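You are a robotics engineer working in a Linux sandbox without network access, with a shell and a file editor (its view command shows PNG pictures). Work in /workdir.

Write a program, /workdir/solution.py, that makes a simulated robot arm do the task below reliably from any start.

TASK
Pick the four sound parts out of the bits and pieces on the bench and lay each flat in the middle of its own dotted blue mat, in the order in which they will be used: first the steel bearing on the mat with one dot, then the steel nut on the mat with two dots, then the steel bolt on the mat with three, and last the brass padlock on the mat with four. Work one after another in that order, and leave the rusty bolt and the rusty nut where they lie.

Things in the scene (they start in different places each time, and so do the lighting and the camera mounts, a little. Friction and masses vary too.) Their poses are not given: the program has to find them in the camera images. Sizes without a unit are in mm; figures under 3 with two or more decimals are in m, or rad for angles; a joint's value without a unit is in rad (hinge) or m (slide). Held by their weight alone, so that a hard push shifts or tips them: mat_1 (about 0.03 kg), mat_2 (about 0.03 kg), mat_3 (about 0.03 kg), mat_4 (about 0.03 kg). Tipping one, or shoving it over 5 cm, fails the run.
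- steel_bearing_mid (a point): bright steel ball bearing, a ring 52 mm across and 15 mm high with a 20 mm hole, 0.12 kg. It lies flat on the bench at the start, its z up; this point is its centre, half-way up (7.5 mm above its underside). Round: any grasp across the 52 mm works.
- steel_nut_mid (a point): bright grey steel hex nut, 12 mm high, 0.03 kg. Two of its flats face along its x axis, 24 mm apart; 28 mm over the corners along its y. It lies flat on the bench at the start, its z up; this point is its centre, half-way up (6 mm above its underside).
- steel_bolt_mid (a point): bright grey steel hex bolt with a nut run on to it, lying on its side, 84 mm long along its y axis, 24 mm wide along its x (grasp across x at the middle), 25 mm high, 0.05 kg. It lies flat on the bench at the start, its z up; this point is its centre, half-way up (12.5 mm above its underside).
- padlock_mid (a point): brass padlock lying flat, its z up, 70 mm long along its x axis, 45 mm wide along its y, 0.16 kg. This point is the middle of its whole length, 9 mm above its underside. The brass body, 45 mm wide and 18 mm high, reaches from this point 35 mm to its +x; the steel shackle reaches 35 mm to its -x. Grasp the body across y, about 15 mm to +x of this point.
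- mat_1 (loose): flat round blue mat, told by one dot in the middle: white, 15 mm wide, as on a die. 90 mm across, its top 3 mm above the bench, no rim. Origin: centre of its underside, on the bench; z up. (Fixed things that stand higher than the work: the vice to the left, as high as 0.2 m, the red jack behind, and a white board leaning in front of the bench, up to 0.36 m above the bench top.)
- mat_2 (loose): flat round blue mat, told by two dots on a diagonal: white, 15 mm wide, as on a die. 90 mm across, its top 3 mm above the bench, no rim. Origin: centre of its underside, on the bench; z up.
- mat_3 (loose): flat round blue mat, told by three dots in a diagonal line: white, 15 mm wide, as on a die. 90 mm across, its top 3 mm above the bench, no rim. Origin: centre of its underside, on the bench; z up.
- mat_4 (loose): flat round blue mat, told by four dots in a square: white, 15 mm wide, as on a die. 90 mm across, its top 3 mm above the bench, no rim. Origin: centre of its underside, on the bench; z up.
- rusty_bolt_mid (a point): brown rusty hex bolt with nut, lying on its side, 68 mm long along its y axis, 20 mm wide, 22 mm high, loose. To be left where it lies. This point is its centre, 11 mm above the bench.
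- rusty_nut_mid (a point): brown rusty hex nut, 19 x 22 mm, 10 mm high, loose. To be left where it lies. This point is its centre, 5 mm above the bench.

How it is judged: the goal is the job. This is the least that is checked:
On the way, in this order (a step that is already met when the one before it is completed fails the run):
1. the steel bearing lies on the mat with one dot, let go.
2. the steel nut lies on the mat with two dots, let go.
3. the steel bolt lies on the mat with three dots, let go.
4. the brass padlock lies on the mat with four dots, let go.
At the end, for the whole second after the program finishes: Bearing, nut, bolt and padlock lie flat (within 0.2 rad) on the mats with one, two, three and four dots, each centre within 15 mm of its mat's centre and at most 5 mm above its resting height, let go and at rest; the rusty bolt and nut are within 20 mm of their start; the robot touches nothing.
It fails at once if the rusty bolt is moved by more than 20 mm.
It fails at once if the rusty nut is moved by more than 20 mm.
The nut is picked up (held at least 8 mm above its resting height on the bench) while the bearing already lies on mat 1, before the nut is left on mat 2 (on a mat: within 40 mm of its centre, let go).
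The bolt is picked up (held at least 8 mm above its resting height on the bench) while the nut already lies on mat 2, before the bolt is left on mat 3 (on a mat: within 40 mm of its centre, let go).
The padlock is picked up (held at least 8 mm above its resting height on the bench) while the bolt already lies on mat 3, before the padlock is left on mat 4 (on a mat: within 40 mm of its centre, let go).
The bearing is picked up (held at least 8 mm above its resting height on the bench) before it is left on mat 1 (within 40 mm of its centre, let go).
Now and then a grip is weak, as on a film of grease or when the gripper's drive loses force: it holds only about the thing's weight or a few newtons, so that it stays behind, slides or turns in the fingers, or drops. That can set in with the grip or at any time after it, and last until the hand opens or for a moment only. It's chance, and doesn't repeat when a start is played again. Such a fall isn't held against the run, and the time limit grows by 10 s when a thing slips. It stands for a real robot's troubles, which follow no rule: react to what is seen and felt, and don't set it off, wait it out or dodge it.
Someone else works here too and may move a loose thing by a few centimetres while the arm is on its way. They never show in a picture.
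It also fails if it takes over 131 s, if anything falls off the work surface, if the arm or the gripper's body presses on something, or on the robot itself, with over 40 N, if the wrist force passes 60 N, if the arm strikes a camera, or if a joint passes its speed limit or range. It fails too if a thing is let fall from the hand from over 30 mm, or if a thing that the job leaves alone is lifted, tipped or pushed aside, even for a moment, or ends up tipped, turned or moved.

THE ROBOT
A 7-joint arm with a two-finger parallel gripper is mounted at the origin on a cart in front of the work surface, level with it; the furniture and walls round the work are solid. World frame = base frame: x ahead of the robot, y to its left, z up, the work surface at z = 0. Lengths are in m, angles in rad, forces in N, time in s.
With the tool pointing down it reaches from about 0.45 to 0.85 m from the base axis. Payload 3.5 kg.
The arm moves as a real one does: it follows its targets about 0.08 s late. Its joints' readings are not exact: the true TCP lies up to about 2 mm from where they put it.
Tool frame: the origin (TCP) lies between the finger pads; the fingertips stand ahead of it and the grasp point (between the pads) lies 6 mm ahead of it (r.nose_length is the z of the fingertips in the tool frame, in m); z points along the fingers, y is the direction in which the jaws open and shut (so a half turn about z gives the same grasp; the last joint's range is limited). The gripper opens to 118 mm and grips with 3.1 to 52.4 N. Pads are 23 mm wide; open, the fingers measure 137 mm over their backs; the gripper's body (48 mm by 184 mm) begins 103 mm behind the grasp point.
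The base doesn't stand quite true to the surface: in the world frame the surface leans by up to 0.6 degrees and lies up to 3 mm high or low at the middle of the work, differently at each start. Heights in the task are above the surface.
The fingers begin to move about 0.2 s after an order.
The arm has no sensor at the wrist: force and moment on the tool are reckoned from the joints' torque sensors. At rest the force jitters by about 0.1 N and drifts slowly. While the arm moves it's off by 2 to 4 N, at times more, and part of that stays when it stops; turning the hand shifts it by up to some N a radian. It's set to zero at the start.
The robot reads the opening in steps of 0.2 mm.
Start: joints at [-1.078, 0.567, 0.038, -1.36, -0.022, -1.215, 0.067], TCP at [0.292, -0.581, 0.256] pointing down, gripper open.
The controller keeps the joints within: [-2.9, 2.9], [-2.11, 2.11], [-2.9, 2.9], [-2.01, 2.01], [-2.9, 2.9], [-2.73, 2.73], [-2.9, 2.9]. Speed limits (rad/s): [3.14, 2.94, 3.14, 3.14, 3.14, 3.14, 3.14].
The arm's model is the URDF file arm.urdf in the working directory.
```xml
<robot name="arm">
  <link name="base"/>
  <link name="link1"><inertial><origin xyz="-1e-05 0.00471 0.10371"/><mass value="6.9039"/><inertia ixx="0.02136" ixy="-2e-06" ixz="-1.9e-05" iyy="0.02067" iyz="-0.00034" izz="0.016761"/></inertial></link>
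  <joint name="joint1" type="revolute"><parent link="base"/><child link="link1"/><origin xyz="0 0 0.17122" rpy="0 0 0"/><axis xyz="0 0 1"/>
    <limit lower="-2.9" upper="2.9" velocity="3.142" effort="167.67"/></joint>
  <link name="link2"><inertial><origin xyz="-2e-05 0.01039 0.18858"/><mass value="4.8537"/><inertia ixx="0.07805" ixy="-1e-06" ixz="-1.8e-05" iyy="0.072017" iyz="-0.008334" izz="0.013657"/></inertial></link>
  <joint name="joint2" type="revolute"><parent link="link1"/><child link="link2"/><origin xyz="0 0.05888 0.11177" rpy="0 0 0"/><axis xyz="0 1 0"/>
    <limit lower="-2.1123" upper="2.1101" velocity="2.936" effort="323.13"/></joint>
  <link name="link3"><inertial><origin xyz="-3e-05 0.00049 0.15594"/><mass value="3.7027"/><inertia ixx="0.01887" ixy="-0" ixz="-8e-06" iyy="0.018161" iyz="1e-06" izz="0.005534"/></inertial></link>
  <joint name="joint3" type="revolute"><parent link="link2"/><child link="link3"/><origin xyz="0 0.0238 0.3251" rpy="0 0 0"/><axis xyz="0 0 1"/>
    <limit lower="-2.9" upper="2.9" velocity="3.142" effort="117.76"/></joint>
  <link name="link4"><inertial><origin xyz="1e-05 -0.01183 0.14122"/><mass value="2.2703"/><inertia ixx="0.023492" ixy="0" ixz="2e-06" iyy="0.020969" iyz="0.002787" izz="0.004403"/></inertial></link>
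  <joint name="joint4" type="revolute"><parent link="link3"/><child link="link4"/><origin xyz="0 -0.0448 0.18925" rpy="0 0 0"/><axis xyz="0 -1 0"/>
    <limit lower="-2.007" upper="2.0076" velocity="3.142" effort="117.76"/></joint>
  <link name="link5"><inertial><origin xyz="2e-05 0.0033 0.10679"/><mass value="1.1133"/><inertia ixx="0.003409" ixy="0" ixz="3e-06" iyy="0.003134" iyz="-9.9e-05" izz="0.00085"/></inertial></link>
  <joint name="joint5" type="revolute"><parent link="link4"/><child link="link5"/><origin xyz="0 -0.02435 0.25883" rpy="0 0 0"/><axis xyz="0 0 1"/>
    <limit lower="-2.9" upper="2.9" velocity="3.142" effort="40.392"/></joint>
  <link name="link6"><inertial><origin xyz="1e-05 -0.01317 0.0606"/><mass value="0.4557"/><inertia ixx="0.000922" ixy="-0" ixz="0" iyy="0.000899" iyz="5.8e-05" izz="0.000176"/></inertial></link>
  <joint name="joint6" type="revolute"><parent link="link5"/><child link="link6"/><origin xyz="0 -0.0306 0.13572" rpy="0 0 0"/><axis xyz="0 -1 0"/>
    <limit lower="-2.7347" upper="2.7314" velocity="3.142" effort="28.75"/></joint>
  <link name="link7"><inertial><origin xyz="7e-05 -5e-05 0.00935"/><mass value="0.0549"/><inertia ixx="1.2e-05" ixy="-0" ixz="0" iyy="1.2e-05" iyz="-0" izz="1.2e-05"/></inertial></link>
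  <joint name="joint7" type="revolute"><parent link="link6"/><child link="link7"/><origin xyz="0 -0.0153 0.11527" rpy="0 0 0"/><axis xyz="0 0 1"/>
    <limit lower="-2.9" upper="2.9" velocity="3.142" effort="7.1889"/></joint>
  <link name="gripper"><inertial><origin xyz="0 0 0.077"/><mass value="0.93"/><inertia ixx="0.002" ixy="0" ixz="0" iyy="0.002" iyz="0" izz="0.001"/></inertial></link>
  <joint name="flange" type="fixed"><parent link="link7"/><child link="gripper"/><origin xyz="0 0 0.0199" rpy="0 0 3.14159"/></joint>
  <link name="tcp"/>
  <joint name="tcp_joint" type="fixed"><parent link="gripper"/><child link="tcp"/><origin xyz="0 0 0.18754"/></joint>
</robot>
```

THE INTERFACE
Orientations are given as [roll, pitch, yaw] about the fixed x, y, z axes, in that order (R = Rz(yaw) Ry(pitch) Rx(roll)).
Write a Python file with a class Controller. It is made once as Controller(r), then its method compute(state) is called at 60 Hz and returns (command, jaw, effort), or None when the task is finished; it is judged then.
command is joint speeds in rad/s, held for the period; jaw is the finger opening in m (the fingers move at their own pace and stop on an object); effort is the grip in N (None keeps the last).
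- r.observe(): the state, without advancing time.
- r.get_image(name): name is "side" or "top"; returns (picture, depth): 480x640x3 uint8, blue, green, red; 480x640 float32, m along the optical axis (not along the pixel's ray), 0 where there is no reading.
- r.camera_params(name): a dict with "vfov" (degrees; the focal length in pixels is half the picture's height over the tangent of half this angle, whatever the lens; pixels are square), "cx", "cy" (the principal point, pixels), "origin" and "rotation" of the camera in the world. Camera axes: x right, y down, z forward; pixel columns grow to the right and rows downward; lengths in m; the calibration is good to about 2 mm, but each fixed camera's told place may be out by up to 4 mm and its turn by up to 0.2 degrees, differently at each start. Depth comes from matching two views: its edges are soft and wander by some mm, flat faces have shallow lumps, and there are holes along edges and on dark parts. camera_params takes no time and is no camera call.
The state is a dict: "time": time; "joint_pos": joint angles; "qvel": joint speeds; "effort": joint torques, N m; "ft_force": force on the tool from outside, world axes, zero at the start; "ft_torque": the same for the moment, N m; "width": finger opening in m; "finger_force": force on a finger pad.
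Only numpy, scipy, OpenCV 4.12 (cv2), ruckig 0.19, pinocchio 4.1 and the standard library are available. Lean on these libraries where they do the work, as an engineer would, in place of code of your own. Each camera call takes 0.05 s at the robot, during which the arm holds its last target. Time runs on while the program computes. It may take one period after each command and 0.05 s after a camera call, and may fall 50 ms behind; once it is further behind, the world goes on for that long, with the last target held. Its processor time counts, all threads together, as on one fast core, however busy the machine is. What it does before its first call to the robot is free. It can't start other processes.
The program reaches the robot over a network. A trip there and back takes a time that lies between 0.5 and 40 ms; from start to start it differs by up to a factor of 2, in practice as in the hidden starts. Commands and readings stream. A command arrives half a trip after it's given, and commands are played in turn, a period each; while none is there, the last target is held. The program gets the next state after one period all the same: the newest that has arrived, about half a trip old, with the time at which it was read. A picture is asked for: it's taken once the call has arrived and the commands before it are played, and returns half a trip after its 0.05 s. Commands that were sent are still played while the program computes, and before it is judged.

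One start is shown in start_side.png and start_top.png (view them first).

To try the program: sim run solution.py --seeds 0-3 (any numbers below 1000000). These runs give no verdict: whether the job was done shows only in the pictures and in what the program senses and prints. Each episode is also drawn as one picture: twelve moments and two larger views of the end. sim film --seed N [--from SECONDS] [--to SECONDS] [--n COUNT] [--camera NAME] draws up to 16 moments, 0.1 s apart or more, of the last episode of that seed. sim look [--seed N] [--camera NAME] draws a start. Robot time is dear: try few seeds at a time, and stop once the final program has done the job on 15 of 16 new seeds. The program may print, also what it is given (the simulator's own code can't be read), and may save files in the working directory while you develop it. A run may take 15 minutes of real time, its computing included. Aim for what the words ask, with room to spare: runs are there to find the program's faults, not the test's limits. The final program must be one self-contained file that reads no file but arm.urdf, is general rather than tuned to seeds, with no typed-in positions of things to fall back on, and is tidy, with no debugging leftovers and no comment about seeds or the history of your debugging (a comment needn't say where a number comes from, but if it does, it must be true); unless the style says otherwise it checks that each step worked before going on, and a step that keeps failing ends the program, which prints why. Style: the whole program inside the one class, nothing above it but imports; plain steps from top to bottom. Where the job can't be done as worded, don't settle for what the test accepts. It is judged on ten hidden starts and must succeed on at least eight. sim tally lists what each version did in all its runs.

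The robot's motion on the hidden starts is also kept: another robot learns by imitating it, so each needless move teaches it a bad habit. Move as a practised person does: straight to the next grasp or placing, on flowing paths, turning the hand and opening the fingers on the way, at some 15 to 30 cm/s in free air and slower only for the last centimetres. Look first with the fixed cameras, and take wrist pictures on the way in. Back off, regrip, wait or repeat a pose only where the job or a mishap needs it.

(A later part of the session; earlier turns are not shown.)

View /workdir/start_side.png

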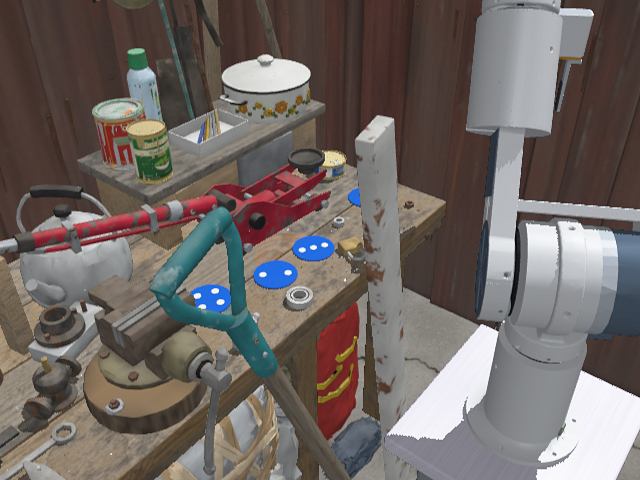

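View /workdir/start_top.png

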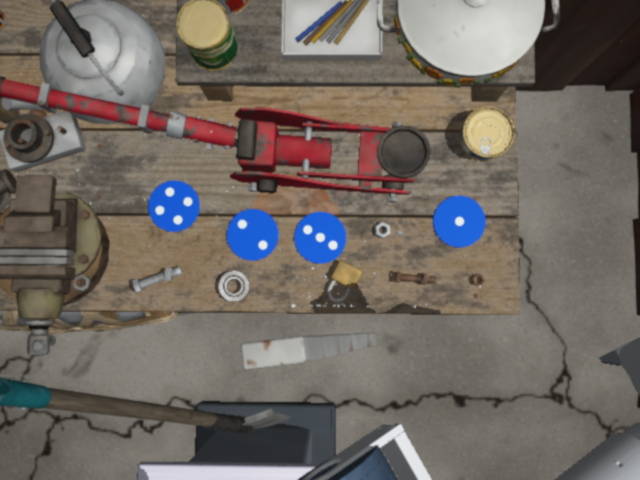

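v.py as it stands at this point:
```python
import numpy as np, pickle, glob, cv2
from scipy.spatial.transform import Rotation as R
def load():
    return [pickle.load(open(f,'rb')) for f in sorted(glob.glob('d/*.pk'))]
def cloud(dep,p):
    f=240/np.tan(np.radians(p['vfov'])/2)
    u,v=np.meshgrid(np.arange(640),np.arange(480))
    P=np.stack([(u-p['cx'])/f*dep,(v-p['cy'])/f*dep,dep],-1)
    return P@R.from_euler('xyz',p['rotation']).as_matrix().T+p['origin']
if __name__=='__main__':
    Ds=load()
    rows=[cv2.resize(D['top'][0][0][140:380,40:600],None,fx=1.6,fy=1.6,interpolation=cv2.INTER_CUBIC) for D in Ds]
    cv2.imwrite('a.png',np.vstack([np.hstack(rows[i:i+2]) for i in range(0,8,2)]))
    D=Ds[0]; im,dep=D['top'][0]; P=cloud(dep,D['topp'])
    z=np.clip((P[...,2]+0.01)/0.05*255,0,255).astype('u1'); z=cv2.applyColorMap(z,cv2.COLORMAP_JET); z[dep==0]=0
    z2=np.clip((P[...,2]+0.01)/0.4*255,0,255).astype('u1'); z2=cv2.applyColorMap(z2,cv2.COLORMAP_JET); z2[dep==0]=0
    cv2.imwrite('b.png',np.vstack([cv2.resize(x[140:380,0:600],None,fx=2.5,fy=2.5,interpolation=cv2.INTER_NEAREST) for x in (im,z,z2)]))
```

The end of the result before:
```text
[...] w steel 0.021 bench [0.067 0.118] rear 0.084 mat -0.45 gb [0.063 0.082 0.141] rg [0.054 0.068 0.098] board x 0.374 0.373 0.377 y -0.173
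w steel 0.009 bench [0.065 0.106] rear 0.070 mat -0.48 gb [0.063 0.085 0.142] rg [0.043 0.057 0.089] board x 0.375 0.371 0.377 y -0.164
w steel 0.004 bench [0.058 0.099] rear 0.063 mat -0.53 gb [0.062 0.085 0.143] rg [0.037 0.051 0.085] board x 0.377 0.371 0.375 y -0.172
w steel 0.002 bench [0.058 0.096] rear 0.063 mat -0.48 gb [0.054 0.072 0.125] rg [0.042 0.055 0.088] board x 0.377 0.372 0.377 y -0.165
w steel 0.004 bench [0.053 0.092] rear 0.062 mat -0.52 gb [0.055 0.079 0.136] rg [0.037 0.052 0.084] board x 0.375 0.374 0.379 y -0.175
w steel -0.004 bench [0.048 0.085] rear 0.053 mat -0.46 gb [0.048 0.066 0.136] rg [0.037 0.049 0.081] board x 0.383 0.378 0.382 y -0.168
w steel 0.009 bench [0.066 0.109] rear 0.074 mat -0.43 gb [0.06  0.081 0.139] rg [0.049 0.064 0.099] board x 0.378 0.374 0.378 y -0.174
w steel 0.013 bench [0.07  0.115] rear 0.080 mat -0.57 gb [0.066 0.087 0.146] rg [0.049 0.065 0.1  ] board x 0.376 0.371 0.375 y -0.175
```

```bash
cd /workdir; cat > solution.py <<'E'
import itertools
from types import SimpleNamespace

import cv2
import numpy as np
import pinocchio as pin
import ruckig
from scipy.spatial import cKDTree
from scipy.spatial.transform import Rotation


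class Controller:
    """Lays the bearing, nut, bolt and padlock on the mats with one to four dots.

    The job is a generator that yields one joint-speed command per period.
    A hand pose is [x, y, z, roll, pitch, yaw, swivel]: the point between the
    fingertips, the hand's lean from straight down, its turn about the vertical,
    and the angle of joint 3. A part's place is [x, y, yaw]; its yaw is that of a
    hand whose jaws shut across it.
    """

    class Failure(Exception):
        """A step cannot be done; the program ends and prints why."""

    DT = 1 / 60
    TRIES = 5                # attempts at one part before giving up
    GRIP = 35.0              # N
    SPEED = 0.28             # m/s in free air
    CREEP = 0.03             # m/s where a touch is possible
    TOUCH = 5.0              # N of upward force that count as a touch
    TRAVEL = 0.048           # fingertips above the bench between two places
    SWIVEL = -0.4            # elbow swung aside, which lets the hand come nearer the base
    MARGIN = 0.022           # clearance wanted between the arm and fixed things
    CENTRED = 0.010          # a part further than this from its mat's centre is laid again
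    MAT_RADIUS, MAT_TOP = 0.045, 0.003
    AREA = np.array([0.56, -0.10]), np.array([0.20, 0.52])   # searched: centre, half size

    # In the order of work. centre, top: heights of the part's middle and of its visible
    # outline; radius: half its length; offset: from its middle to the grasp, along the pads;
    # widths: what the jaws may read on it; gap: fingertips above its underside;
    # period: turn that maps its outline on itself; turn: step between equal grasps.
    PARTS = {
        "bearing": SimpleNamespace(dots=1, centre=0.0075, top=0.013, radius=0.026, offset=0.0, opening=0.080,
                                   widths=(0.047, 0.056), gap=0.003, period=0, turn=15),
        "nut": SimpleNamespace(dots=2, centre=0.006, top=0.010, radius=0.014, offset=0.0, opening=0.052,
                               widths=(0.021, 0.030), gap=0.002, period=60, turn=60),
        "bolt": SimpleNamespace(dots=3, centre=0.0125, top=0.014, radius=0.043, offset=-0.004, opening=0.044,
                                widths=(0.010, 0.029), gap=0.003, period=360, turn=180),
        "padlock": SimpleNamespace(dots=4, centre=0.009, top=0.014, radius=0.040, offset=0.016, opening=0.072,
                                   widths=(0.041, 0.049), gap=0.004, period=360, turn=180),
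    }

    def __init__(self, r):
        self.model = pin.buildModelFromUrdf("arm.urdf")
        self.data = self.model.createData()
        self.tcp = self.model.getFrameId("tcp")
        self.templates = {name: [(yaw, self.template(name, yaw, 0.002))
                                 for yaw in np.radians(np.arange(0, max(part.period, 1), 10))]
                          for name, part in self.PARTS.items()}
        self.r = r
        self.nose = r.nose_length
        self.state = r.observe()
        self.q = self.state["joint_pos"].copy()
        self.pose = self.pose_of(self.q)
        self.jaw = self.state["width"]
        self.shape = self.arm_shape()
        self.parts = {}              # name -> place in the camera's reckoning; absent while lost
        self.mats = {}               # name of the part -> centre of its mat
        self.laid = {}               # name -> where the hand left it, until a picture confirms it
        self.bias = np.zeros(2)      # the camera's reckoning minus the arm's
        self.bench_felt = False
        self.steps = self.job()

    def compute(self, state):
        self.state = state
        try:
            speeds = next(self.steps, None)
        except self.Failure as why:
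            print(f"Stopped at {state['time']:.1f} s: {why}")
            return None
        return None if speeds is None else (speeds, self.jaw, self.GRIP)

    def say(self, text):
        print(f"{self.state['time']:5.1f} s  {text}")

    # ------------------------------------------------------------------ the job

    def job(self):
        self.survey()
        tries = dict.fromkeys(self.PARTS, 0)
        while self.next_part() or self.laid:
            name = self.next_part()
            if name is None:
                yield from self.check_laid_parts()
                continue
            tries[name] += 1
            if tries[name] > self.TRIES:
                raise self.Failure(f"the {name} is not on its mat after {self.TRIES} attempts")
            if name not in self.parts:
                yield from self.search(name)
                if self.next_part() != name:
                    continue
            grasp = yield from self.reach(name)
            if grasp and (yield from self.grip(name, grasp)) and (yield from self.carry(name, grasp)):
                yield from self.release(name, grasp)
        self.say("all four parts are seen in the middle of their mats")

    def next_part(self):
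        """The first part that is not known to lie in the middle of its mat."""
        for name in self.PARTS:
            if name not in self.parts or np.linalg.norm(self.parts[name][:2] - self.mats[name]) > self.CENTRED:
                return name
        return None

    def survey(self):
        """Measure the bench, the fixed things, the mats and the parts before moving."""
        self.camera = self.r.camera_params("top")
        self.camera["matrix"] = Rotation.from_euler("xyz", self.camera["rotation"]).as_matrix()
        focal = 240 / np.tan(np.radians(self.camera["vfov"]) / 2)
        self.lens = np.array([[focal, 0, self.camera["cx"]], [0, focal, self.camera["cy"]], [0, 0, 1]])
        pixels = np.dstack([*np.meshgrid(np.arange(640), np.arange(480)), np.ones((480, 640))])
        self.rays = (pixels @ (self.camera["matrix"] @ np.linalg.inv(self.lens)).T).astype(np.float32)
        picture, depth = self.r.get_image("top")
        self.measure_bench(picture, depth)
        self.map_obstacles(depth)
        view = self.read(picture, depth)
        self.count_mats(view)
        self.find_rust(view)
        for name in self.PARTS:
            place = self.find_part(view, name, *self.AREA)
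            if place is not None:
                self.parts[name] = place

    def reach(self, name):
        """Bring the open fingers down round the part. Returns the grasp, or None after a mishap."""
        part = self.PARTS[name]
        for _ in range(self.TRIES):
            grasp = self.choose_grasp(name)
            # Until the bench has been felt its height is uncertain: go on down to it.
            beyond = 0.0 if self.bench_felt else part.gap + 0.008
            path = self.plan(grasp.pose + self.along_fingers(grasp.pose, beyond), creep=0.026 + beyond)
            looks = self.schedule_looks(path, self.parts[name][:2], part.radius + 0.03, [name])
            result = yield from self.follow(
                path, looks, jaw=part.opening,
                changed=lambda: self.next_part() != name or self.differs(name, grasp.place))
            if result != "changed":
                break
            if self.next_part() != name or name not in self.parts:
                return None
            self.say(f"the {name} has been moved: aiming anew")
        else:
            return None

        if result == "touched":
            early = self.touch_height - grasp.pose[2]
            if early > 0.007:
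                self.say(f"a finger met something {early * 1000:.0f} mm above the {name}'s grasp")
                del self.parts[name]
                return None
            self.plane[2] += early + part.gap
            self.bench_felt = True
            grasp.pose[2] += early + part.gap
            yield from self.nudge(grasp.pose)
        elif not self.bench_felt:
            raise self.Failure("the fingers did not find the bench")
        return grasp

    def grip(self, name, grasp):
        """Shut the jaws, looking meanwhile, and check that they hold the part."""
        self.jaw = 0.0
        yield np.zeros(7)
        deadline = self.state["time"] + 1.5
        self.look([other for other in self.PARTS if other != name])
        while self.state["finger_force"] < 0.7 * self.GRIP and self.state["time"] < deadline:
            yield np.zeros(7)
        yield from self.wait(0.08)
        grasp.width = self.state["width"]
        if not self.holds(name):
            self.say(f"the jaws missed the {name} (opening {grasp.width * 1000:.0f} mm)")
            del self.parts[name]
        elif self.next_part() == name:
            return True
        yield from self.open_jaws(self.PARTS[name].opening)
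        return False

    def carry(self, name, grasp):
        """Take the part to its mat and lower it until it rests there."""
        del self.parts[name]
        for _ in range(self.TRIES):
            mat = self.mats[name].copy()
            goal = self.choose_placing(name, grasp)[1]
            path = self.plan(goal - [0, 0, 0.003, 0, 0, 0, 0], creep=0.017)
            looks = self.schedule_looks(path, mat, 0.02, [])
            result = yield from self.follow(
                path, looks,
                changed=lambda: not self.holds(name) or np.linalg.norm(self.mats[name] - mat) > 0.004)
            if not self.holds(name):
                self.say(f"the {name} slipped out of the fingers")
                yield from self.open_jaws(self.PARTS[name].opening)
                return False
            if result != "changed":
                return True
            self.say(f"the {name}'s mat has been moved: aiming anew")
        raise self.Failure(f"the {name}'s mat does not stay in place")

    def release(self, name, grasp):
        """Let go. The part counts as laid until a picture says otherwise."""
        self.parts[name] = np.r_[self.mats[name], grasp.place[2] + self.pose[5] - grasp.pose[5]]
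        self.laid[name] = np.r_[self.mats[name] - self.bias, self.pose[5]]
        yield from self.open_jaws(max(grasp.width, 0.024) + 0.018, [other for other in self.PARTS if other != name])
        self.say(f"the {name} is laid on mat {self.PARTS[name].dots}")

    def check_laid_parts(self):
        """Draw the hand aside and look at a laid part that no picture has confirmed yet."""
        name = next(iter(self.laid))
        yield from self.draw_aside(self.mats[name], self.MAT_RADIUS + 0.01)
        self.look(self.PARTS)
        if name in self.laid:
            yield from self.search(name)

    def search(self, name):
        """Find a lost part: look where the hand is, then from further and further aside."""
        spot = self.pose[:2].copy()
        for centre, radius in ((spot, 0.07), (spot, 0.14), (spot + [0, 0.2], 0.1), (spot - [0, 0.2], 0.1)):
            yield from self.draw_aside(centre, radius)
            view = self.look([other for other in self.PARTS if other != name])
            place = self.find_part(view, name, *self.AREA)
            if place is not None:
                self.note(name, place)
                return
        raise self.Failure(f"the {name} is nowhere to be seen")

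    def holds(self, name):
        narrowest, widest = self.PARTS[name].widths
        return narrowest < self.state["width"] < widest

    def differs(self, name, place):
        """Whether the part is lost, or no longer at this place."""
        if name not in self.parts:
            return True
        period = np.radians(self.PARTS[name].turn)
        turned = (self.parts[name][2] - place[2] + period / 2) % period - period / 2
        return np.linalg.norm(self.parts[name][:2] - place[:2]) > 0.003 or abs(turned) > 0.2

    # ------------------------------------------------------------------ moving

    def follow(self, path, looks=None, jaw=None, changed=lambda: False):
        """Play a path, taking pictures on the way. Returns "arrived", "touched" or "changed"."""
        forces = []
        for i, pose in enumerate(itertools.chain(path.poses, [path.poses[-1]] * 6)):
            if jaw is not None and i == path.lifted:
                self.jaw = jaw
            yield self.step_to(pose)
            if looks and i in looks:
                self.look(looks[i])
            if changed():
                return "changed"
            forces.append(self.state["ft_force"][2])
            if i > path.guarded and np.mean(forces[-2:]) - np.median(forces[-24:-6]) > self.TOUCH:
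                self.touch_height = self.pose_of(self.state["joint_pos"])[2]
                yield from self.nudge(np.r_[self.pose[:2], self.touch_height, self.pose[3:]], periods=2)
                return "touched"
        return "arrived"

    def step_to(self, pose):
        """Joint speeds that bring the target to this pose in one period."""
        q = self.solve(pose, self.q)
        if q is None or np.any(np.abs(q - self.q) > 0.9 * self.model.velocityLimit * self.DT):
            raise self.Failure("the arm cannot follow its path")
        speeds = (q - self.q) / self.DT
        self.q, self.pose = q, pose.copy()
        return speeds

    def nudge(self, pose, periods=6):
        for between in np.linspace(self.pose, pose, periods + 1)[1:]:
            yield self.step_to(between)

    def wait(self, seconds):
        for _ in range(round(seconds / self.DT)):
            yield np.zeros(7)

    def open_jaws(self, opening, look_at=()):
        self.jaw = opening
        yield np.zeros(7)
        deadline = self.state["time"] + 1.5
        if look_at:
            self.look(look_at)
        while self.state["width"] < opening - 0.008:
            if self.state["time"] > deadline:
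                raise self.Failure("the jaws do not open")
            yield np.zeros(7)

    def draw_aside(self, centre, radius):
        """Go to the nearest raised pose that leaves this disc of the bench in view."""
        if self.pose[2] > self.TRAVEL - 0.01 and self.in_view(self.q, centre, radius):
            return
        middle = np.mean([mat[0] for mat in self.mats.values()]) - self.MAT_RADIUS
        for shift in sorted(np.arange(-0.5, 0.5, 0.02), key=abs):
            for yaw in (self.pose[5], np.pi * round(self.pose[5] / np.pi)):
                pose = np.array([middle, self.pose[1] + shift, self.TRAVEL + 0.03, 0, 0, yaw, self.SWIVEL])
                q = self.solve(pose)
                if q is not None and self.in_view(q, centre, radius) and self.clearance(q) > self.MARGIN:
                    yield from self.follow(self.plan(pose))
                    return

    # ------------------------------------------------------------------ planning

    def choose_grasp(self, name):
        """The grasp with the least turning and leaning that keeps clear, here and at the mat."""
        part, place = self.PARTS[name], self.parts[name].copy()
        yaws = place[2] + np.radians(np.arange(-720, 720, part.turn))
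        rolls = (0, -6, 6, -12, 12) if name == "bolt" else (0,)      # only a round shank allows a roll
        options = sorted((0.6 * abs(yaw - self.pose[5]) + 4 * abs(pitch) + 6 * abs(roll), roll, pitch, yaw)
                         for yaw in yaws if abs(yaw - self.pose[5]) < 2.4
                         for pitch in np.radians([0, -6, 6, -12, 12, -18, 18])
                         for roll in np.radians(rolls))
        neighbours = self.neighbours(name)
        best, least = None, np.inf
        for cost, roll, pitch, yaw in options:
            if cost >= least:
                break
            grasp, crowding = self.grasp_at(name, place, roll, pitch, yaw, neighbours)
            cost += crowding + self.risk(grasp.pose)
            if cost < least:
                cost += self.choose_placing(name, grasp, least - cost)[0]
            if cost < least:
                best, least = grasp, cost
        if best is None:
            raise self.Failure(f"there is no room to grasp the {name} and lay it down")
        return best

    def grasp_at(self, name, place, roll, pitch, yaw, neighbours):
        """The grasp with this attitude, and a cost for fingers near other things or high on the part."""
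        part = self.PARTS[name]
        spot = place[:2] + part.offset * self.heading(place[2])
        outline = np.array([spot + along * self.heading(yaw) + across * self.heading(yaw + np.pi / 2)
                            for along in (-0.0115, 0, 0.0115)
                            for across in (-part.opening / 2 - 0.01, part.opening / 2 + 0.01)])
        support = self.mat_height(place[None, :2], 0.0)
        floor = max(support, self.mat_height(outline, 0.004))
        lowest_corner = 0.0115 * abs(np.sin(pitch)) + (part.opening / 2 + 0.01) * abs(np.sin(roll))
        tips = floor + part.gap + lowest_corner
        pose = np.r_[spot - self.bias, self.bench(spot) + support + part.centre, roll, pitch, yaw, self.SWIVEL]
        pose += self.along_fingers(pose, support + part.centre - tips)
        crowding = (400 * max(0.0, 0.012 - neighbours.query(outline)[0].min()) + 500 * (floor - support)
                    + 500 * max(0.0, tips - support - part.centre + 0.001))
        return SimpleNamespace(pose=pose, place=place, centre=place[:2] - self.bias,
                               level=self.bench(spot) + support - self.plane[2]), crowding

    def choose_placing(self, name, grasp, least=np.inf):
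        """Cost and pose of laying the part on its mat, turned about the vertical as little as will do."""
        mat, best = self.mats[name], None
        rise = self.bench(mat) + self.MAT_TOP - self.plane[2] - grasp.level
        for turn in np.radians(sorted(range(-105, 106, 15), key=abs)):
            if 0.6 * abs(turn) >= least:
                break
            lever = Rotation.from_euler("z", turn).apply(np.r_[grasp.pose[:2] - grasp.centre, 0])[:2]
            pose = np.r_[mat - self.bias + lever, grasp.pose[2:] + [rise, 0, 0, turn, 0]]
            cost = 0.6 * abs(turn) + self.risk(pose)
            if cost < least:
                best, least = pose, cost
        return (np.inf, None) if best is None else (least, best)

    def risk(self, pose):
        """Cost of too little clearance at a low pose and above it; infinite if they cannot be taken."""
        clearance = self.MARGIN
        for each in (pose, self.raised(pose)):
            q = self.solve(each, spare=0.025)
            clearance = min(clearance, 0.0 if q is None else self.clearance(q))
            if clearance < 0.004:
                return np.inf
        return 8 * (1 - clearance / self.MARGIN) ** 2 + 2 * (1 - clearance / self.MARGIN)

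    def plan(self, goal, creep=0.0):
        """One flowing path: up along the fingers, over, and down, creeping for the last part."""
        up, over = self.raised(self.pose), self.raised(goal)
        curve = self.route(up, over)
        lengths = np.r_[0, np.cumsum(np.linalg.norm(np.diff(curve, axis=0) * [1, 1, 1, .3, .3, .18, .3], axis=1) + 1e-9)]
        rising = self.stroke(up[2] - self.pose[2], 0.18)
        crossing = self.stroke(lengths[-1], self.SPEED)
        drop = over[2] - goal[2]
        slow = min(1.0, creep / max(drop, 1e-6))
        sinking, creeping = self.stroke((1 - slow) * drop, 0.12), self.stroke(slow * drop, self.CREEP)
        start_over = int(0.45 * len(rising))
        start_down = max(start_over + len(crossing) - 22, len(rising))
        count = max(start_over + len(crossing), start_down + max(len(sinking), len(creeping)))

        def timed(progress, start):
            return np.interp(np.arange(count), start + np.arange(len(progress)), progress, left=0.0)

        travelled = timed(crossing, start_over) * lengths[-1]
        poses = np.column_stack([np.interp(travelled, lengths, column) for column in curve.T])
        poses += np.outer(timed(rising, 0) - 1, up - self.pose)
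        poses += np.outer((1 - slow) * timed(sinking, start_down) + slow * timed(creeping, start_down), goal - over)
        return SimpleNamespace(poses=poses, lifted=len(rising) // 2, guarded=start_down + 20 if creep else np.inf)

    def route(self, start, end):
        """The straightest curve between two raised poses that keeps clear of fixed things."""
        s = np.linspace(0, 1, 61)[:, None]
        line = start + s * (end - start)
        best, widest = None, 0.003
        for early, late in sorted(itertools.product((0, 0.04, 0.08, 0.14, 0.22), repeat=2), key=sum):
            curve = line.copy()
            curve[:, :1] += 3 * s * (1 - s) * (early * (1 - s) + late * s)
            postures = self.postures(curve[::3])
            if postures is None:
                continue
            clearances = [self.clearance(q) for q in postures]
            if min(clearances) > min(self.MARGIN, clearances[0], clearances[-1]) - 0.002:
                return curve
            if min(clearances) > widest:
                best, widest = curve, min(clearances)
        if best is None:
            raise self.Failure("there is no clear path for the arm")
        return best

    def stroke(self, length, speed):
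        """Progress from 0 to 1, period by period, of a jerk-limited move."""
        if length < 1e-4:
            return np.ones(1)
        move, trajectory = ruckig.InputParameter(1), ruckig.Trajectory(1)
        move.target_position, move.max_velocity = [length], [speed]
        move.max_acceleration, move.max_jerk = [0.8], [5.0]
        ruckig.Ruckig(1).calculate(move, trajectory)
        times = np.linspace(0, trajectory.duration, int(trajectory.duration / self.DT) + 2)[1:]
        return np.array([trajectory.at_time(t)[0][0] for t in times]) / length

    def schedule_looks(self, path, centre, radius, names):
        """Look at the last moment the goal is in view, and at laid parts that are still unconfirmed."""
        ticks = np.arange(0, len(path.poses), 4)
        postures = self.postures(path.poses[ticks]) or []

        def moments(spot, size):
            return [tick for tick, q in zip(ticks, postures) if self.in_view(q, spot, size)]

        last = [tick for tick in moments(centre, radius)[-1:] if tick > 12]
        looks = {tick: names + list(self.laid) for tick in last}
        for name in self.laid:
            seen = moments(self.mats[name], self.PARTS[name].radius + 0.015)
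            if seen and not set(seen) & set(looks):
                looks[seen[-1]] = names + [name]
        return looks

    def raised(self, pose):
        return pose - self.along_fingers(pose, max(0.0, self.bench(pose[:2]) + self.TRAVEL - pose[2]))

    def along_fingers(self, pose, depth):
        """The change of pose that goes this much deeper in the direction of the fingers."""
        axis = self.attitude(pose)[:, 2]
        return np.r_[axis * depth / -axis[2], np.zeros(4)]

    def neighbours(self, name):
        """Points on the other loose parts, for the fingers to keep away from."""
        points = [self.rust, [[9.0, 9.0]]]
        for other, place in self.parts.items():
            if other != name:
                drawing = self.template(other, place[2], 0.002)
                points.append(place[:2] + 0.002 * (np.argwhere(abs(drawing) > 0.3) - len(drawing) // 2))
        return cKDTree(np.vstack(points))

    def mat_height(self, points, margin):
        """Height of the mats if one lies under any of these points."""
        distances = np.linalg.norm(points[:, None] - np.array(list(self.mats.values())), axis=2)
        return self.MAT_TOP if distances.min() < self.MAT_RADIUS + margin else 0.0

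    def bench(self, xy):
        return self.plane[:2] @ (xy - self.middle) + self.plane[2]

    @staticmethod
    def heading(yaw):
        return np.array([np.cos(yaw), np.sin(yaw)])

    # ------------------------------------------------------------------ the arm

    @staticmethod
    def attitude(pose):
        return pin.rpy.rpyToMatrix(np.pi + pose[3], pose[4], pose[5])

    def pose_of(self, q):
        pin.framesForwardKinematics(self.model, self.data, q)
        tool = self.data.oMf[self.tcp]
        angles = pin.rpy.matrixToRpy(tool.rotation @ np.diag([1.0, -1, -1]))
        return np.r_[tool.act(np.array([0, 0, self.nose])), angles, q[2]]

    def solve(self, pose, guess=None, spare=0.005):
        """Joint angles for a pose, at least `spare` inside their range, or None."""
        bearing = np.arctan2(pose[1], pose[0])
        q = np.array([bearing + 0.35, 0.75, 0, -1.85, 0.5, -0.6, bearing - pose[5] - 0.4]) if guess is None else guess.copy()
        q[2] = pose[6]
        attitude = self.attitude(pose)
        position = pose[:3] - self.nose * attitude[:, 2]
        free = [0, 1, 3, 4, 5, 6]
        for _ in range(20):
            pin.framesForwardKinematics(self.model, self.data, q)
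            tool = self.data.oMf[self.tcp]
            error = np.concatenate([position - tool.translation, pin.log3(attitude @ tool.rotation.T)])
            if error @ error < 1e-11:
                inside = np.all(np.abs(q) < np.minimum(self.model.upperPositionLimit, -self.model.lowerPositionLimit) - spare)
                return q if inside and q[5] < -0.2 else None      # joint 6 near zero is singular
            jacobian = pin.computeFrameJacobian(self.model, self.data, q, self.tcp, pin.LOCAL_WORLD_ALIGNED)
            step = np.linalg.solve(jacobian[:, free], error)
            q[free] += step / max(1.0, np.abs(step).max() / 0.4)
        return None

    def postures(self, poses):
        """Joint angles along a row of poses that begins near the present one, or None."""
        row = [self.q]
        for pose in poses:
            row.append(self.solve(pose, row[-1], spare=0.015))
            if row[-1] is None:
                return None
        return row[1:]

    def arm_shape(self):
        """Balls [x, y, z, radius] that outline the hand (tool frame), forearm (joint 5) and elbow (joint 4)."""
        hand = [(x, y, z, 0.003) for x in (-0.023, 0.023) for y in np.linspace(-0.091, 0.091, 9)
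                for z in (-0.099, -0.14, -0.185)]
        hand += [(0, y, z, 0.003) for y in (-0.091, 0.091) for z in (-0.099, -0.14, -0.185)]
        hand += [(0, y, z, 0.012) for y in (-0.035, 0.035) for z in (-0.07, -0.035, 0.0)]
        hand += [(0, 0, z, 0.03) for z in (-0.21, -0.245, -0.28)]
        forearm = [(0, y, 0.136, 0.037) for y in (-0.045, -0.015, 0.015, 0.05)]
        forearm += [(0, 0, z, 0.03) for z in (0.09, 0.055, -0.17, -0.21)]
        forearm += [(0, 0, z, 0.048) for z in (0.01, -0.03, -0.07, -0.11)]
        elbow = [(0, y, 0, 0.07) for y in (-0.01, 0.05, 0.11)]
        return [np.array(balls) for balls in (hand, forearm, elbow)]

    def balls(self, q):
        pin.framesForwardKinematics(self.model, self.data, q)
        frames = self.data.oMf[self.tcp], self.data.oMi[5], self.data.oMi[4]
        centres = [balls[:, :3] @ frame.rotation.T + frame.translation for balls, frame in zip(self.shape, frames)]
        return np.vstack(centres), np.concatenate([balls[:, 3] for balls in self.shape])

    def clearance(self, q):
        centres, radii = self.balls(q)
        return (self.obstacles.query(centres, distance_upper_bound=0.08)[0] - radii).min()

    def in_view(self, q, centre, radius):
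        """Whether the arm leaves this disc of the bench open to the camera."""
        centres, radii = self.balls(q)
        eye = self.camera["origin"]
        scale = eye[2] / (eye[2] - centres[:, 2])
        cast = eye[:2] + (centres[:, :2] - eye[:2]) * scale[:, None]
        return np.all(np.linalg.norm(cast - centre, axis=1) > radius + radii * scale + 0.012)

    # ------------------------------------------------------------------ seeing

    def look(self, names):
        """Take a picture; bring the mats and the named parts up to date as far as they are in view."""
        view = self.read(*self.r.get_image("top"))
        for name in self.mats:
            self.track_mat(view, name)
        for name in names:
            if name in self.parts:
                spot, radius = self.parts[name][:2], self.PARTS[name].radius
                if not self.covered(view, spot, radius):
                    self.note(name, self.find_part(view, name, spot, np.full(2, radius + 0.065)))
        return view

    def note(self, name, place):
        """Record a sighting, or that the part is gone. A part just laid shows the camera's bias."""
        left = self.laid.pop(name, None)
        if place is None:
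            self.say(f"the {name} is not where it was")
            self.parts.pop(name, None)
            return
        self.parts[name] = place
        if left is not None:
            across = self.heading(left[2] + np.pi / 2)       # the jaws centred it in this direction
            error = (place[:2] - left[:2]) @ across
            if abs(error) < 0.012:
                self.bias += (error - self.bias @ across) * across
            self.say(f"the {name} is seen {np.linalg.norm(place[:2] - self.mats[name]) * 1000:.1f} mm from its mat's centre")

    def measure_bench(self, picture, depth):
        """Fit the bench's plane and take its colour. Depth gives the lean; the height is felt later."""
        points = (self.camera["origin"] + self.rays * depth[..., None])[::3, ::3]
        on_bench = (depth[::3, ::3] > 0) & (np.abs(points[..., 2]) < 0.03)
        points, colours = points[on_bench], self.chroma(picture)[::3, ::3][on_bench]
        self.middle = np.median(points[:, :2], axis=0)
        design = np.c_[points[:, :2] - self.middle, np.ones(len(points))]
        flat = np.ones(len(points), bool)
        for tolerance in (0.015, 0.01, 0.007, 0.007):
            fit = np.linalg.lstsq(design[flat], points[flat, 2], rcond=None)[0]
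            flat = np.abs(design @ fit - points[:, 2]) < tolerance
        self.plane = np.r_[fit[:2], 0.0]
        self.depth_offset = fit[2]
        self.wood = np.median(colours[flat & (points[:, 0] < self.middle[0]) & (colours[:, 0] > 0)], axis=0)

    def map_obstacles(self, depth):
        """Columns of points under everything, the arm apart, that stands higher than the parts."""
        nearest = cv2.erode(np.where(depth > 0, depth, np.float32(9)), np.ones((7, 7), np.uint8))
        depth = cv2.medianBlur(np.where(depth > 0, depth, nearest), 3)
        points = (self.camera["origin"] + self.rays * depth[..., None]).reshape(-1, 3) - [0, 0, self.depth_offset]
        points = points[(points[:, 2] > 0.04) & (points[:, 2] < 0.45) & (points[:, 0] > 0.25)]
        points = points[np.linalg.norm(points[:, :2] - self.pose[:2], axis=1) > 0.16]
        cells, index = np.unique(np.round(points[:, :2] / 0.006) @ [1, 1j], return_inverse=True)
        tops = np.zeros(len(cells))
        np.maximum.at(tops, index, points[:, 2])
        columns = np.vstack([np.c_[0.006 * cells.real, 0.006 * cells.imag, tops - down][tops > down]
                             for down in np.arange(0, 0.45, 0.012)])
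        self.obstacles = cKDTree(columns, balanced_tree=False)

    @staticmethod
    def chroma(picture):
        """Red-blue, green-blue and red-green shares of each pixel: shadows leave them alone."""
        blue, green, red = cv2.split(picture.astype(np.float32) + 1)
        total = blue + green + red
        return cv2.merge([(red - blue) / total, (green - blue) / total, (red - green) / total])

    def read(self, picture, depth):
        """Maps, from 0 to 1, of what each pixel shows."""
        warm, yellow, red = (channel - np.float32(wood) for channel, wood in zip(cv2.split(self.chroma(picture)), self.wood))
        height = np.float32(self.camera["origin"][2] - self.depth_offset) + self.rays[..., 2] * depth
        high = cv2.morphologyEx(((height > 0.042) & (depth > 0)).astype(np.uint8), cv2.MORPH_OPEN, np.ones((2, 2)))
        holes = cv2.morphologyEx((depth == 0).astype(np.uint8), cv2.MORPH_OPEN, np.ones((3, 3)))
        hidden = cv2.dilate(high, np.ones((5, 5))) | (holes & cv2.dilate(high, np.ones((21, 21))))
        free = (1 - hidden).astype(np.float32)
        bench = free * ((height > -0.03) | (depth == 0))
        steel = np.clip((-0.035 - warm) / 0.055, 0, 1) * np.clip((warm + 0.36) / 0.2, 0, 1) * bench
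        # Specks and the mats' dots are as grey as steel, but smaller than any part.
        core = cv2.morphologyEx((steel > 0.6).astype(np.uint8), cv2.MORPH_OPEN, np.ones((2, 2)))
        _, labels, stats, _ = cv2.connectedComponentsWithStats(core)
        large = stats[:, cv2.CC_STAT_AREA] > 0.00026 * (self.lens[0, 0] / self.camera["origin"][2]) ** 2
        large[0] = False
        steel *= cv2.dilate(large[labels].astype(np.uint8), np.ones((5, 5)))
        return SimpleNamespace(free=free, steel=steel, brass=np.clip((yellow - 0.025) / 0.06, 0, 1) * bench,
                               blue=(warm < -0.3) * bench, rust=(red > 0.035) * bench)

    def flatten(self, image, centre, half, cell, height):
        """The image redrawn on a level grid round `centre`; rows run along x and columns along y."""
        count = np.round(half / cell).astype(int) * np.ones(2, int)
        corner = np.r_[centre - count * cell, self.bench(centre) + height] - self.camera["origin"]
        to_pixels = self.lens @ self.camera["matrix"].T @ np.c_[[0, cell, 0], [cell, 0, 0], corner]
        return cv2.warpPerspective(image, to_pixels, tuple(2 * count[::-1] + 1), flags=cv2.WARP_INVERSE_MAP | cv2.INTER_LINEAR)

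    def covered(self, view, centre, radius):
        free = self.flatten(view.free, centre, radius, radius / 8, 0.01)
        return free[np.hypot(*np.mgrid[-8:9, -8:9]) <= 8].mean() < 0.97

    def count_mats(self, view):
        """Find the blue discs and tell them apart by their dots."""
        cell = 0.0015
        blue = (self.flatten(view.blue, *self.AREA, cell, self.MAT_TOP) > 0.5).astype(np.uint8)
        contours, tree = cv2.findContours(blue, cv2.RETR_CCOMP, cv2.CHAIN_APPROX_NONE)
        dots = [(contour[:, 0, ::-1].mean(axis=0) - np.array(blue.shape) // 2) * cell + self.AREA[0]
                for contour, link in zip(contours, tree[0] if contours else [])
                if link[3] >= 0 and cv2.contourArea(contour) * cell ** 2 > 0.0001]
        for dot in dots:
            centre = self.find_mat(view, dot, [])
            if centre is not None:
                count = sum(np.linalg.norm(other - centre) < self.MAT_RADIUS for other in dots)
                self.mats.update({name: centre for name, part in self.PARTS.items() if part.dots == count})
        if len(self.mats) < len(self.PARTS):
            raise self.Failure("the four mats are not all in view")

    def track_mat(self, view, name):
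        centre = self.find_mat(view, self.mats[name], [mat for other, mat in self.mats.items() if other != name])
        if centre is not None:
            if name in self.laid and np.linalg.norm(centre - self.mats[name]) > 0.004:
                self.say(f"the {name}'s mat has been moved")
            self.mats[name] = centre

    def find_mat(self, view, near, others):
        """Centre of the mat near a point, from as much of its rim as is in view, or None."""
        cell, half = 0.0015, 0.11
        blue = cv2.GaussianBlur(self.flatten(view.blue, near, half, cell, self.MAT_TOP), (5, 5), 0)
        free = cv2.erode(self.flatten(view.free, near, half, cell, self.MAT_TOP), np.ones((5, 5))) > 0.9
        rim = (cv2.Canny((255 * blue).astype(np.uint8), 150, 300) > 0) & free
        inward = np.column_stack([cv2.Sobel(blue, -1, 0, 1)[rim], cv2.Sobel(blue, -1, 1, 0)[rim]])
        points = near + cell * (np.argwhere(rim) - len(blue) // 2)
        votes = points + self.MAT_RADIUS * inward / (np.linalg.norm(inward, axis=1, keepdims=True) + 1e-9)
        usable = np.linalg.norm(votes - near, axis=1) < 0.06
        for other in others:
            usable &= np.linalg.norm(votes - other, axis=1) > 0.03
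        points, votes = points[usable], votes[usable]
        if len(votes) < 60:
            return None
        centre = votes[cKDTree(votes).query_ball_point(votes, 0.004, return_length=True).argmax()]
        agreeing = np.linalg.norm(votes - centre, axis=1) < 0.009
        if agreeing.sum() < 60:
            return None
        points = points[agreeing]
        for _ in range(3):
            distances = np.linalg.norm(points - centre, axis=1)
            centre = centre + np.linalg.lstsq((points - centre) / distances[:, None], distances - self.MAT_RADIUS, rcond=None)[0]
        return centre

    def find_rust(self, view):
        """Points on the rusty parts: red-brown patches of their size."""
        cell = 0.002
        rust = (self.flatten(view.rust, *self.AREA, cell, 0.01) > 0.5).astype(np.uint8)
        _, labels, stats, _ = cv2.connectedComponentsWithStats(rust)
        area = stats[:, cv2.CC_STAT_AREA] * cell ** 2
        patches = ((area > 0.0001) & (area < 0.0014))[labels]
        self.rust = self.AREA[0] + cell * (np.argwhere(patches) - np.array(rust.shape) // 2)

    def template(self, name, yaw, cell):
        """A part's outline from above, on a grid like that of flatten: steel 1, brass -1."""
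        count = round((self.PARTS[name].radius + 0.007) / cell)
        x, y = 1000 * cell / 2 * (np.mgrid[:4 * count + 2, :4 * count + 2] - 2 * count - 0.5)
        u, v = x * np.cos(yaw) + y * np.sin(yaw), y * np.cos(yaw) - x * np.sin(yaw)      # mm
        ring = np.hypot(u, v)
        if name == "bearing":
            drawing = (ring < 26.5) & (ring > 10)
        elif name == "nut":
            drawing = (abs(v) < 12.5) & (abs(v) / 2 + abs(u) * 0.866 < 12.5) & (ring > 6)
        elif name == "bolt":
            drawing = (abs(u) < 42.5) & (abs(v) < np.where((u < -32) | (abs(u - 19) < 6), 11.5, 7.5))
        else:
            shackle = (u < 0) & (abs(np.hypot(np.minimum(u + 17, 0), v) - 15) < 3.5)
            drawing = 1.0 * shackle - ((u > 0) & (u < 35) & (abs(v) < 22.5))
        drawing = cv2.resize(drawing.astype(np.float32), None, fx=0.5, fy=0.5, interpolation=cv2.INTER_AREA)
        return cv2.GaussianBlur(drawing, (0, 0), 0.0012 / cell)

    def find_part(self, view, name, centre, half):
        """The part's place within a window of the bench, by matching its outline, or None."""
        part = self.PARTS[name]
        image = view.steel - view.brass if name == "padlock" else view.steel
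        window = self.flatten(image, centre, half, 0.002, part.top)
        least, place = np.inf, None
        for yaw, template in self.templates[name]:
            misfit, _, (column, row), _ = cv2.minMaxLoc(cv2.matchTemplate(window, template, cv2.TM_SQDIFF))
            if misfit < least:
                least = misfit
                place = np.r_[centre + 0.002 * (np.array([row, column]) + len(template) // 2 - np.array(window.shape) // 2), yaw]

        cell = 0.001
        template = self.template(name, place[2], cell)
        middle, border = len(template) // 2, 6
        window = self.flatten(image, place[:2], (middle + border) * cell, cell, part.top)
        try:
            match, warp = cv2.findTransformECC(
                template, window, np.float32([[1, 0, border], [0, 1, border]]),
                cv2.MOTION_EUCLIDEAN if part.period else cv2.MOTION_TRANSLATION,
                (cv2.TERM_CRITERIA_COUNT | cv2.TERM_CRITERIA_EPS, 15, 1e-4), None, 3)
        except cv2.error:
            return None
        self.dbg = match
        if match < 0.75:
            return None
        shift = cell * (warp @ [middle, middle, 1] - middle - border)[::-1]
        return place + np.r_[shift, -np.arctan2(warp[1, 0], warp[0, 0])]
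E
cat > off.py <<'E'
from v import *
import time,sys
from solution import Controller
cv2.setNumThreads(1)
np.set_printoptions(precision=3,suppress=True,linewidth=190)
class Rb:
    nose_length=.017
    def __init__(s,D):s.D=D
    def observe(s):return s.D['s']
    def camera_params(s,n):return dict(s.D[n+'p'])
    def get_image(s,n):return s.D[n][0]
if __name__=='__main__':
  ims=[]
  for k,D in enumerate(load()):
    c=Controller(Rb(D));t=time.time();c.survey();t1=time.time()-t
    t=time.time();view=c.look([]);t2=time.time()-t
    sc=[]
    for n in c.PARTS:
        t=time.time();c.find_part(view,n,c.parts[n][:2],np.full(2,c.PARTS[n].radius+.065)) if n in c.parts else None;sc.append('%.2f/%dms'%(c.dbg,(time.time()-t)*1e3))
    print(k,'survey %.2f look %.3f'%(t1,t2),sc,len(c.rust),c.plane)
    A=(np.array([.52,-.15]),np.array([.11,.35]));im=c.flatten(D['top'][0][0],*A,.0011,.012)
    px=lambda p:tuple(np.round((p[:2]-A[0])/.0011+np.array(im.shape[:2])//2).astype(int)[::-1].tolist())
    for p in c.rust: cv2.circle(im,px(p),0,(255,0,255))
    for n,p in c.parts.items():
        T=c.template(n,p[2],.0011)
        for ct in cv2.findContours((abs(T)>.5).astype('u1'),cv2.RETR_LIST,1)[0]: cv2.polylines(im,[ct+np.array(px(p))-len(T)//2],True,(0,255,0))
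        cv2.circle(im,px(c.mats[n]),41,(0,0,255));cv2.putText(im,str(c.PARTS[n].dots),px(c.mats[n]+.02),0,.6,(0,0,0),2)
    ims.append(im[::,::])
    for n in c.PARTS:
        t=time.time();g=c.choose_grasp(n);t1=time.time()-t;pa=c.plan(g.pose,.026);lk=c.schedule_looks(pa,c.parts[n][:2],c.PARTS[n].radius+.03,[n]);t2=time.time()-t
        def run(pa):
            cl=1;v=0
            for p in pa.poses: v=max(v,abs(c.step_to(p)).max());cl=min(cl,c.clearance(c.q))
            return '%.1fs cl %.0f v %.1f'%(len(pa.poses)/60,cl*1e3,v)
        a=run(pa);go=c.choose_placing(n,g)[1];b=run(c.plan(go,.017))
        if len(sys.argv)>1: print('   ',n.ljust(8),g.pose[:3],np.degrees(g.pose[3:6]).round(),a,list(lk),'| turn %.0f'%np.degrees(go[5]-g.pose[5]),b,'cpu %.2f %.2f'%(t1,t2))
        c.parts[n][:2]=c.mats[n]
  cv2.imwrite('a.png',np.vstack([np.hstack(ims[i:i+3]) for i in range(0,24,3)]))
E
python3 off.py v | sed 's/np.int64//g'
```

```text
0 survey 0.19 look 0.009 ['0.98/1ms', '0.98/1ms', '0.99/5ms', '0.97/5ms'] 572 [0.005 0.009 0.   ]
    bearing  [ 0.544 -0.245  0.001] [  0.   0. -45.] 2.9s cl 35 v 0.6 [(80)] | turn 0 1.6s cl 20 v 0.4 cpu 0.01 0.02
    nut      [0.466 0.004 0.002] [ 0.  0. -8.] 2.2s cl 20 v 0.6 [] | turn 15 2.6s cl 38 v 0.7 cpu 0.01 0.02
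    bolt     [ 0.468 -0.184  0.008] [12.  0. 66.] 2.5s cl 29 v 1.0 [] | turn -60 2.5s cl 19 v 1.0 cpu 0.05 0.06
    padlock  [0.475 0.126 0.005] [0. 0. 9.] 1.9s cl 7 v 0.6 [] | turn -30 1.9s cl 7 v 0.5 cpu 0.01 0.02
1 survey 0.17 look 0.009 ['0.97/1ms', '0.98/1ms', '0.99/6ms', '0.98/5ms'] 573 [-0.     0.005  0.   ]
    bearing  [ 0.471 -0.304  0.002] [  0.   0. -30.] 2.7s cl 1000 v 0.6 [(68)] | turn 0 2.2s cl 41 v 0.5 cpu 0.01 0.02
    nut      [ 0.474 -0.195  0.001] [  0.   0. -10.] 2.1s cl 45 v 1.0 [(36)] | turn 0 2.4s cl 41 v 0.6 cpu 0.00 0.02
    bolt     [ 0.551 -0.24   0.009] [-12.   0.  56.] 3.0s cl 10 v 1.5 [(80)] | turn 0 1.7s cl 30 v 0.5 cpu 0.01 0.24
    padlock  [ 0.465 -0.43   0.002] [  0.   0. -23.] 2.5s cl 70 v 1.5 [] | turn 15 2.3s cl 24 v 0.5 cpu 0.01 0.01
2 survey 0.17 look 0.011 ['0.97/1ms', '0.99/1ms', '0.99/5ms', '0.97/5ms'] 494 [ 0.012 -0.     0.   ]
    bearing  [0.452 0.118 0.002] [  0.   0. -45.] 4.0s cl 33 v 0.6 [(116)] | turn 0 1.8s cl 33 v 0.6 cpu 0.01 0.04
    nut      [ 0.458 -0.307  0.001] [  0.   0. -30.] 2.5s cl 24 v 0.8 [(56)] | turn 15 1.9s cl 23 v 0.5 cpu 0.01 0.02
Traceback (most recent call last):
  File "/workdir/off.py", line 35, in <module>
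    a=run(pa);go=c.choose_placing(n,g)[1];b=run(c.plan(go,.017))
                                                ~~~~~~^^^^^^^^^
  File "/workdir/solution.py", line 377, in plan
    curve = self.route(up, over)
  File "/workdir/solution.py", line 414, in route
    raise self.Failure("there is no clear path for the arm")
solution.Controller.Failure: there is no clear path for the arm
```

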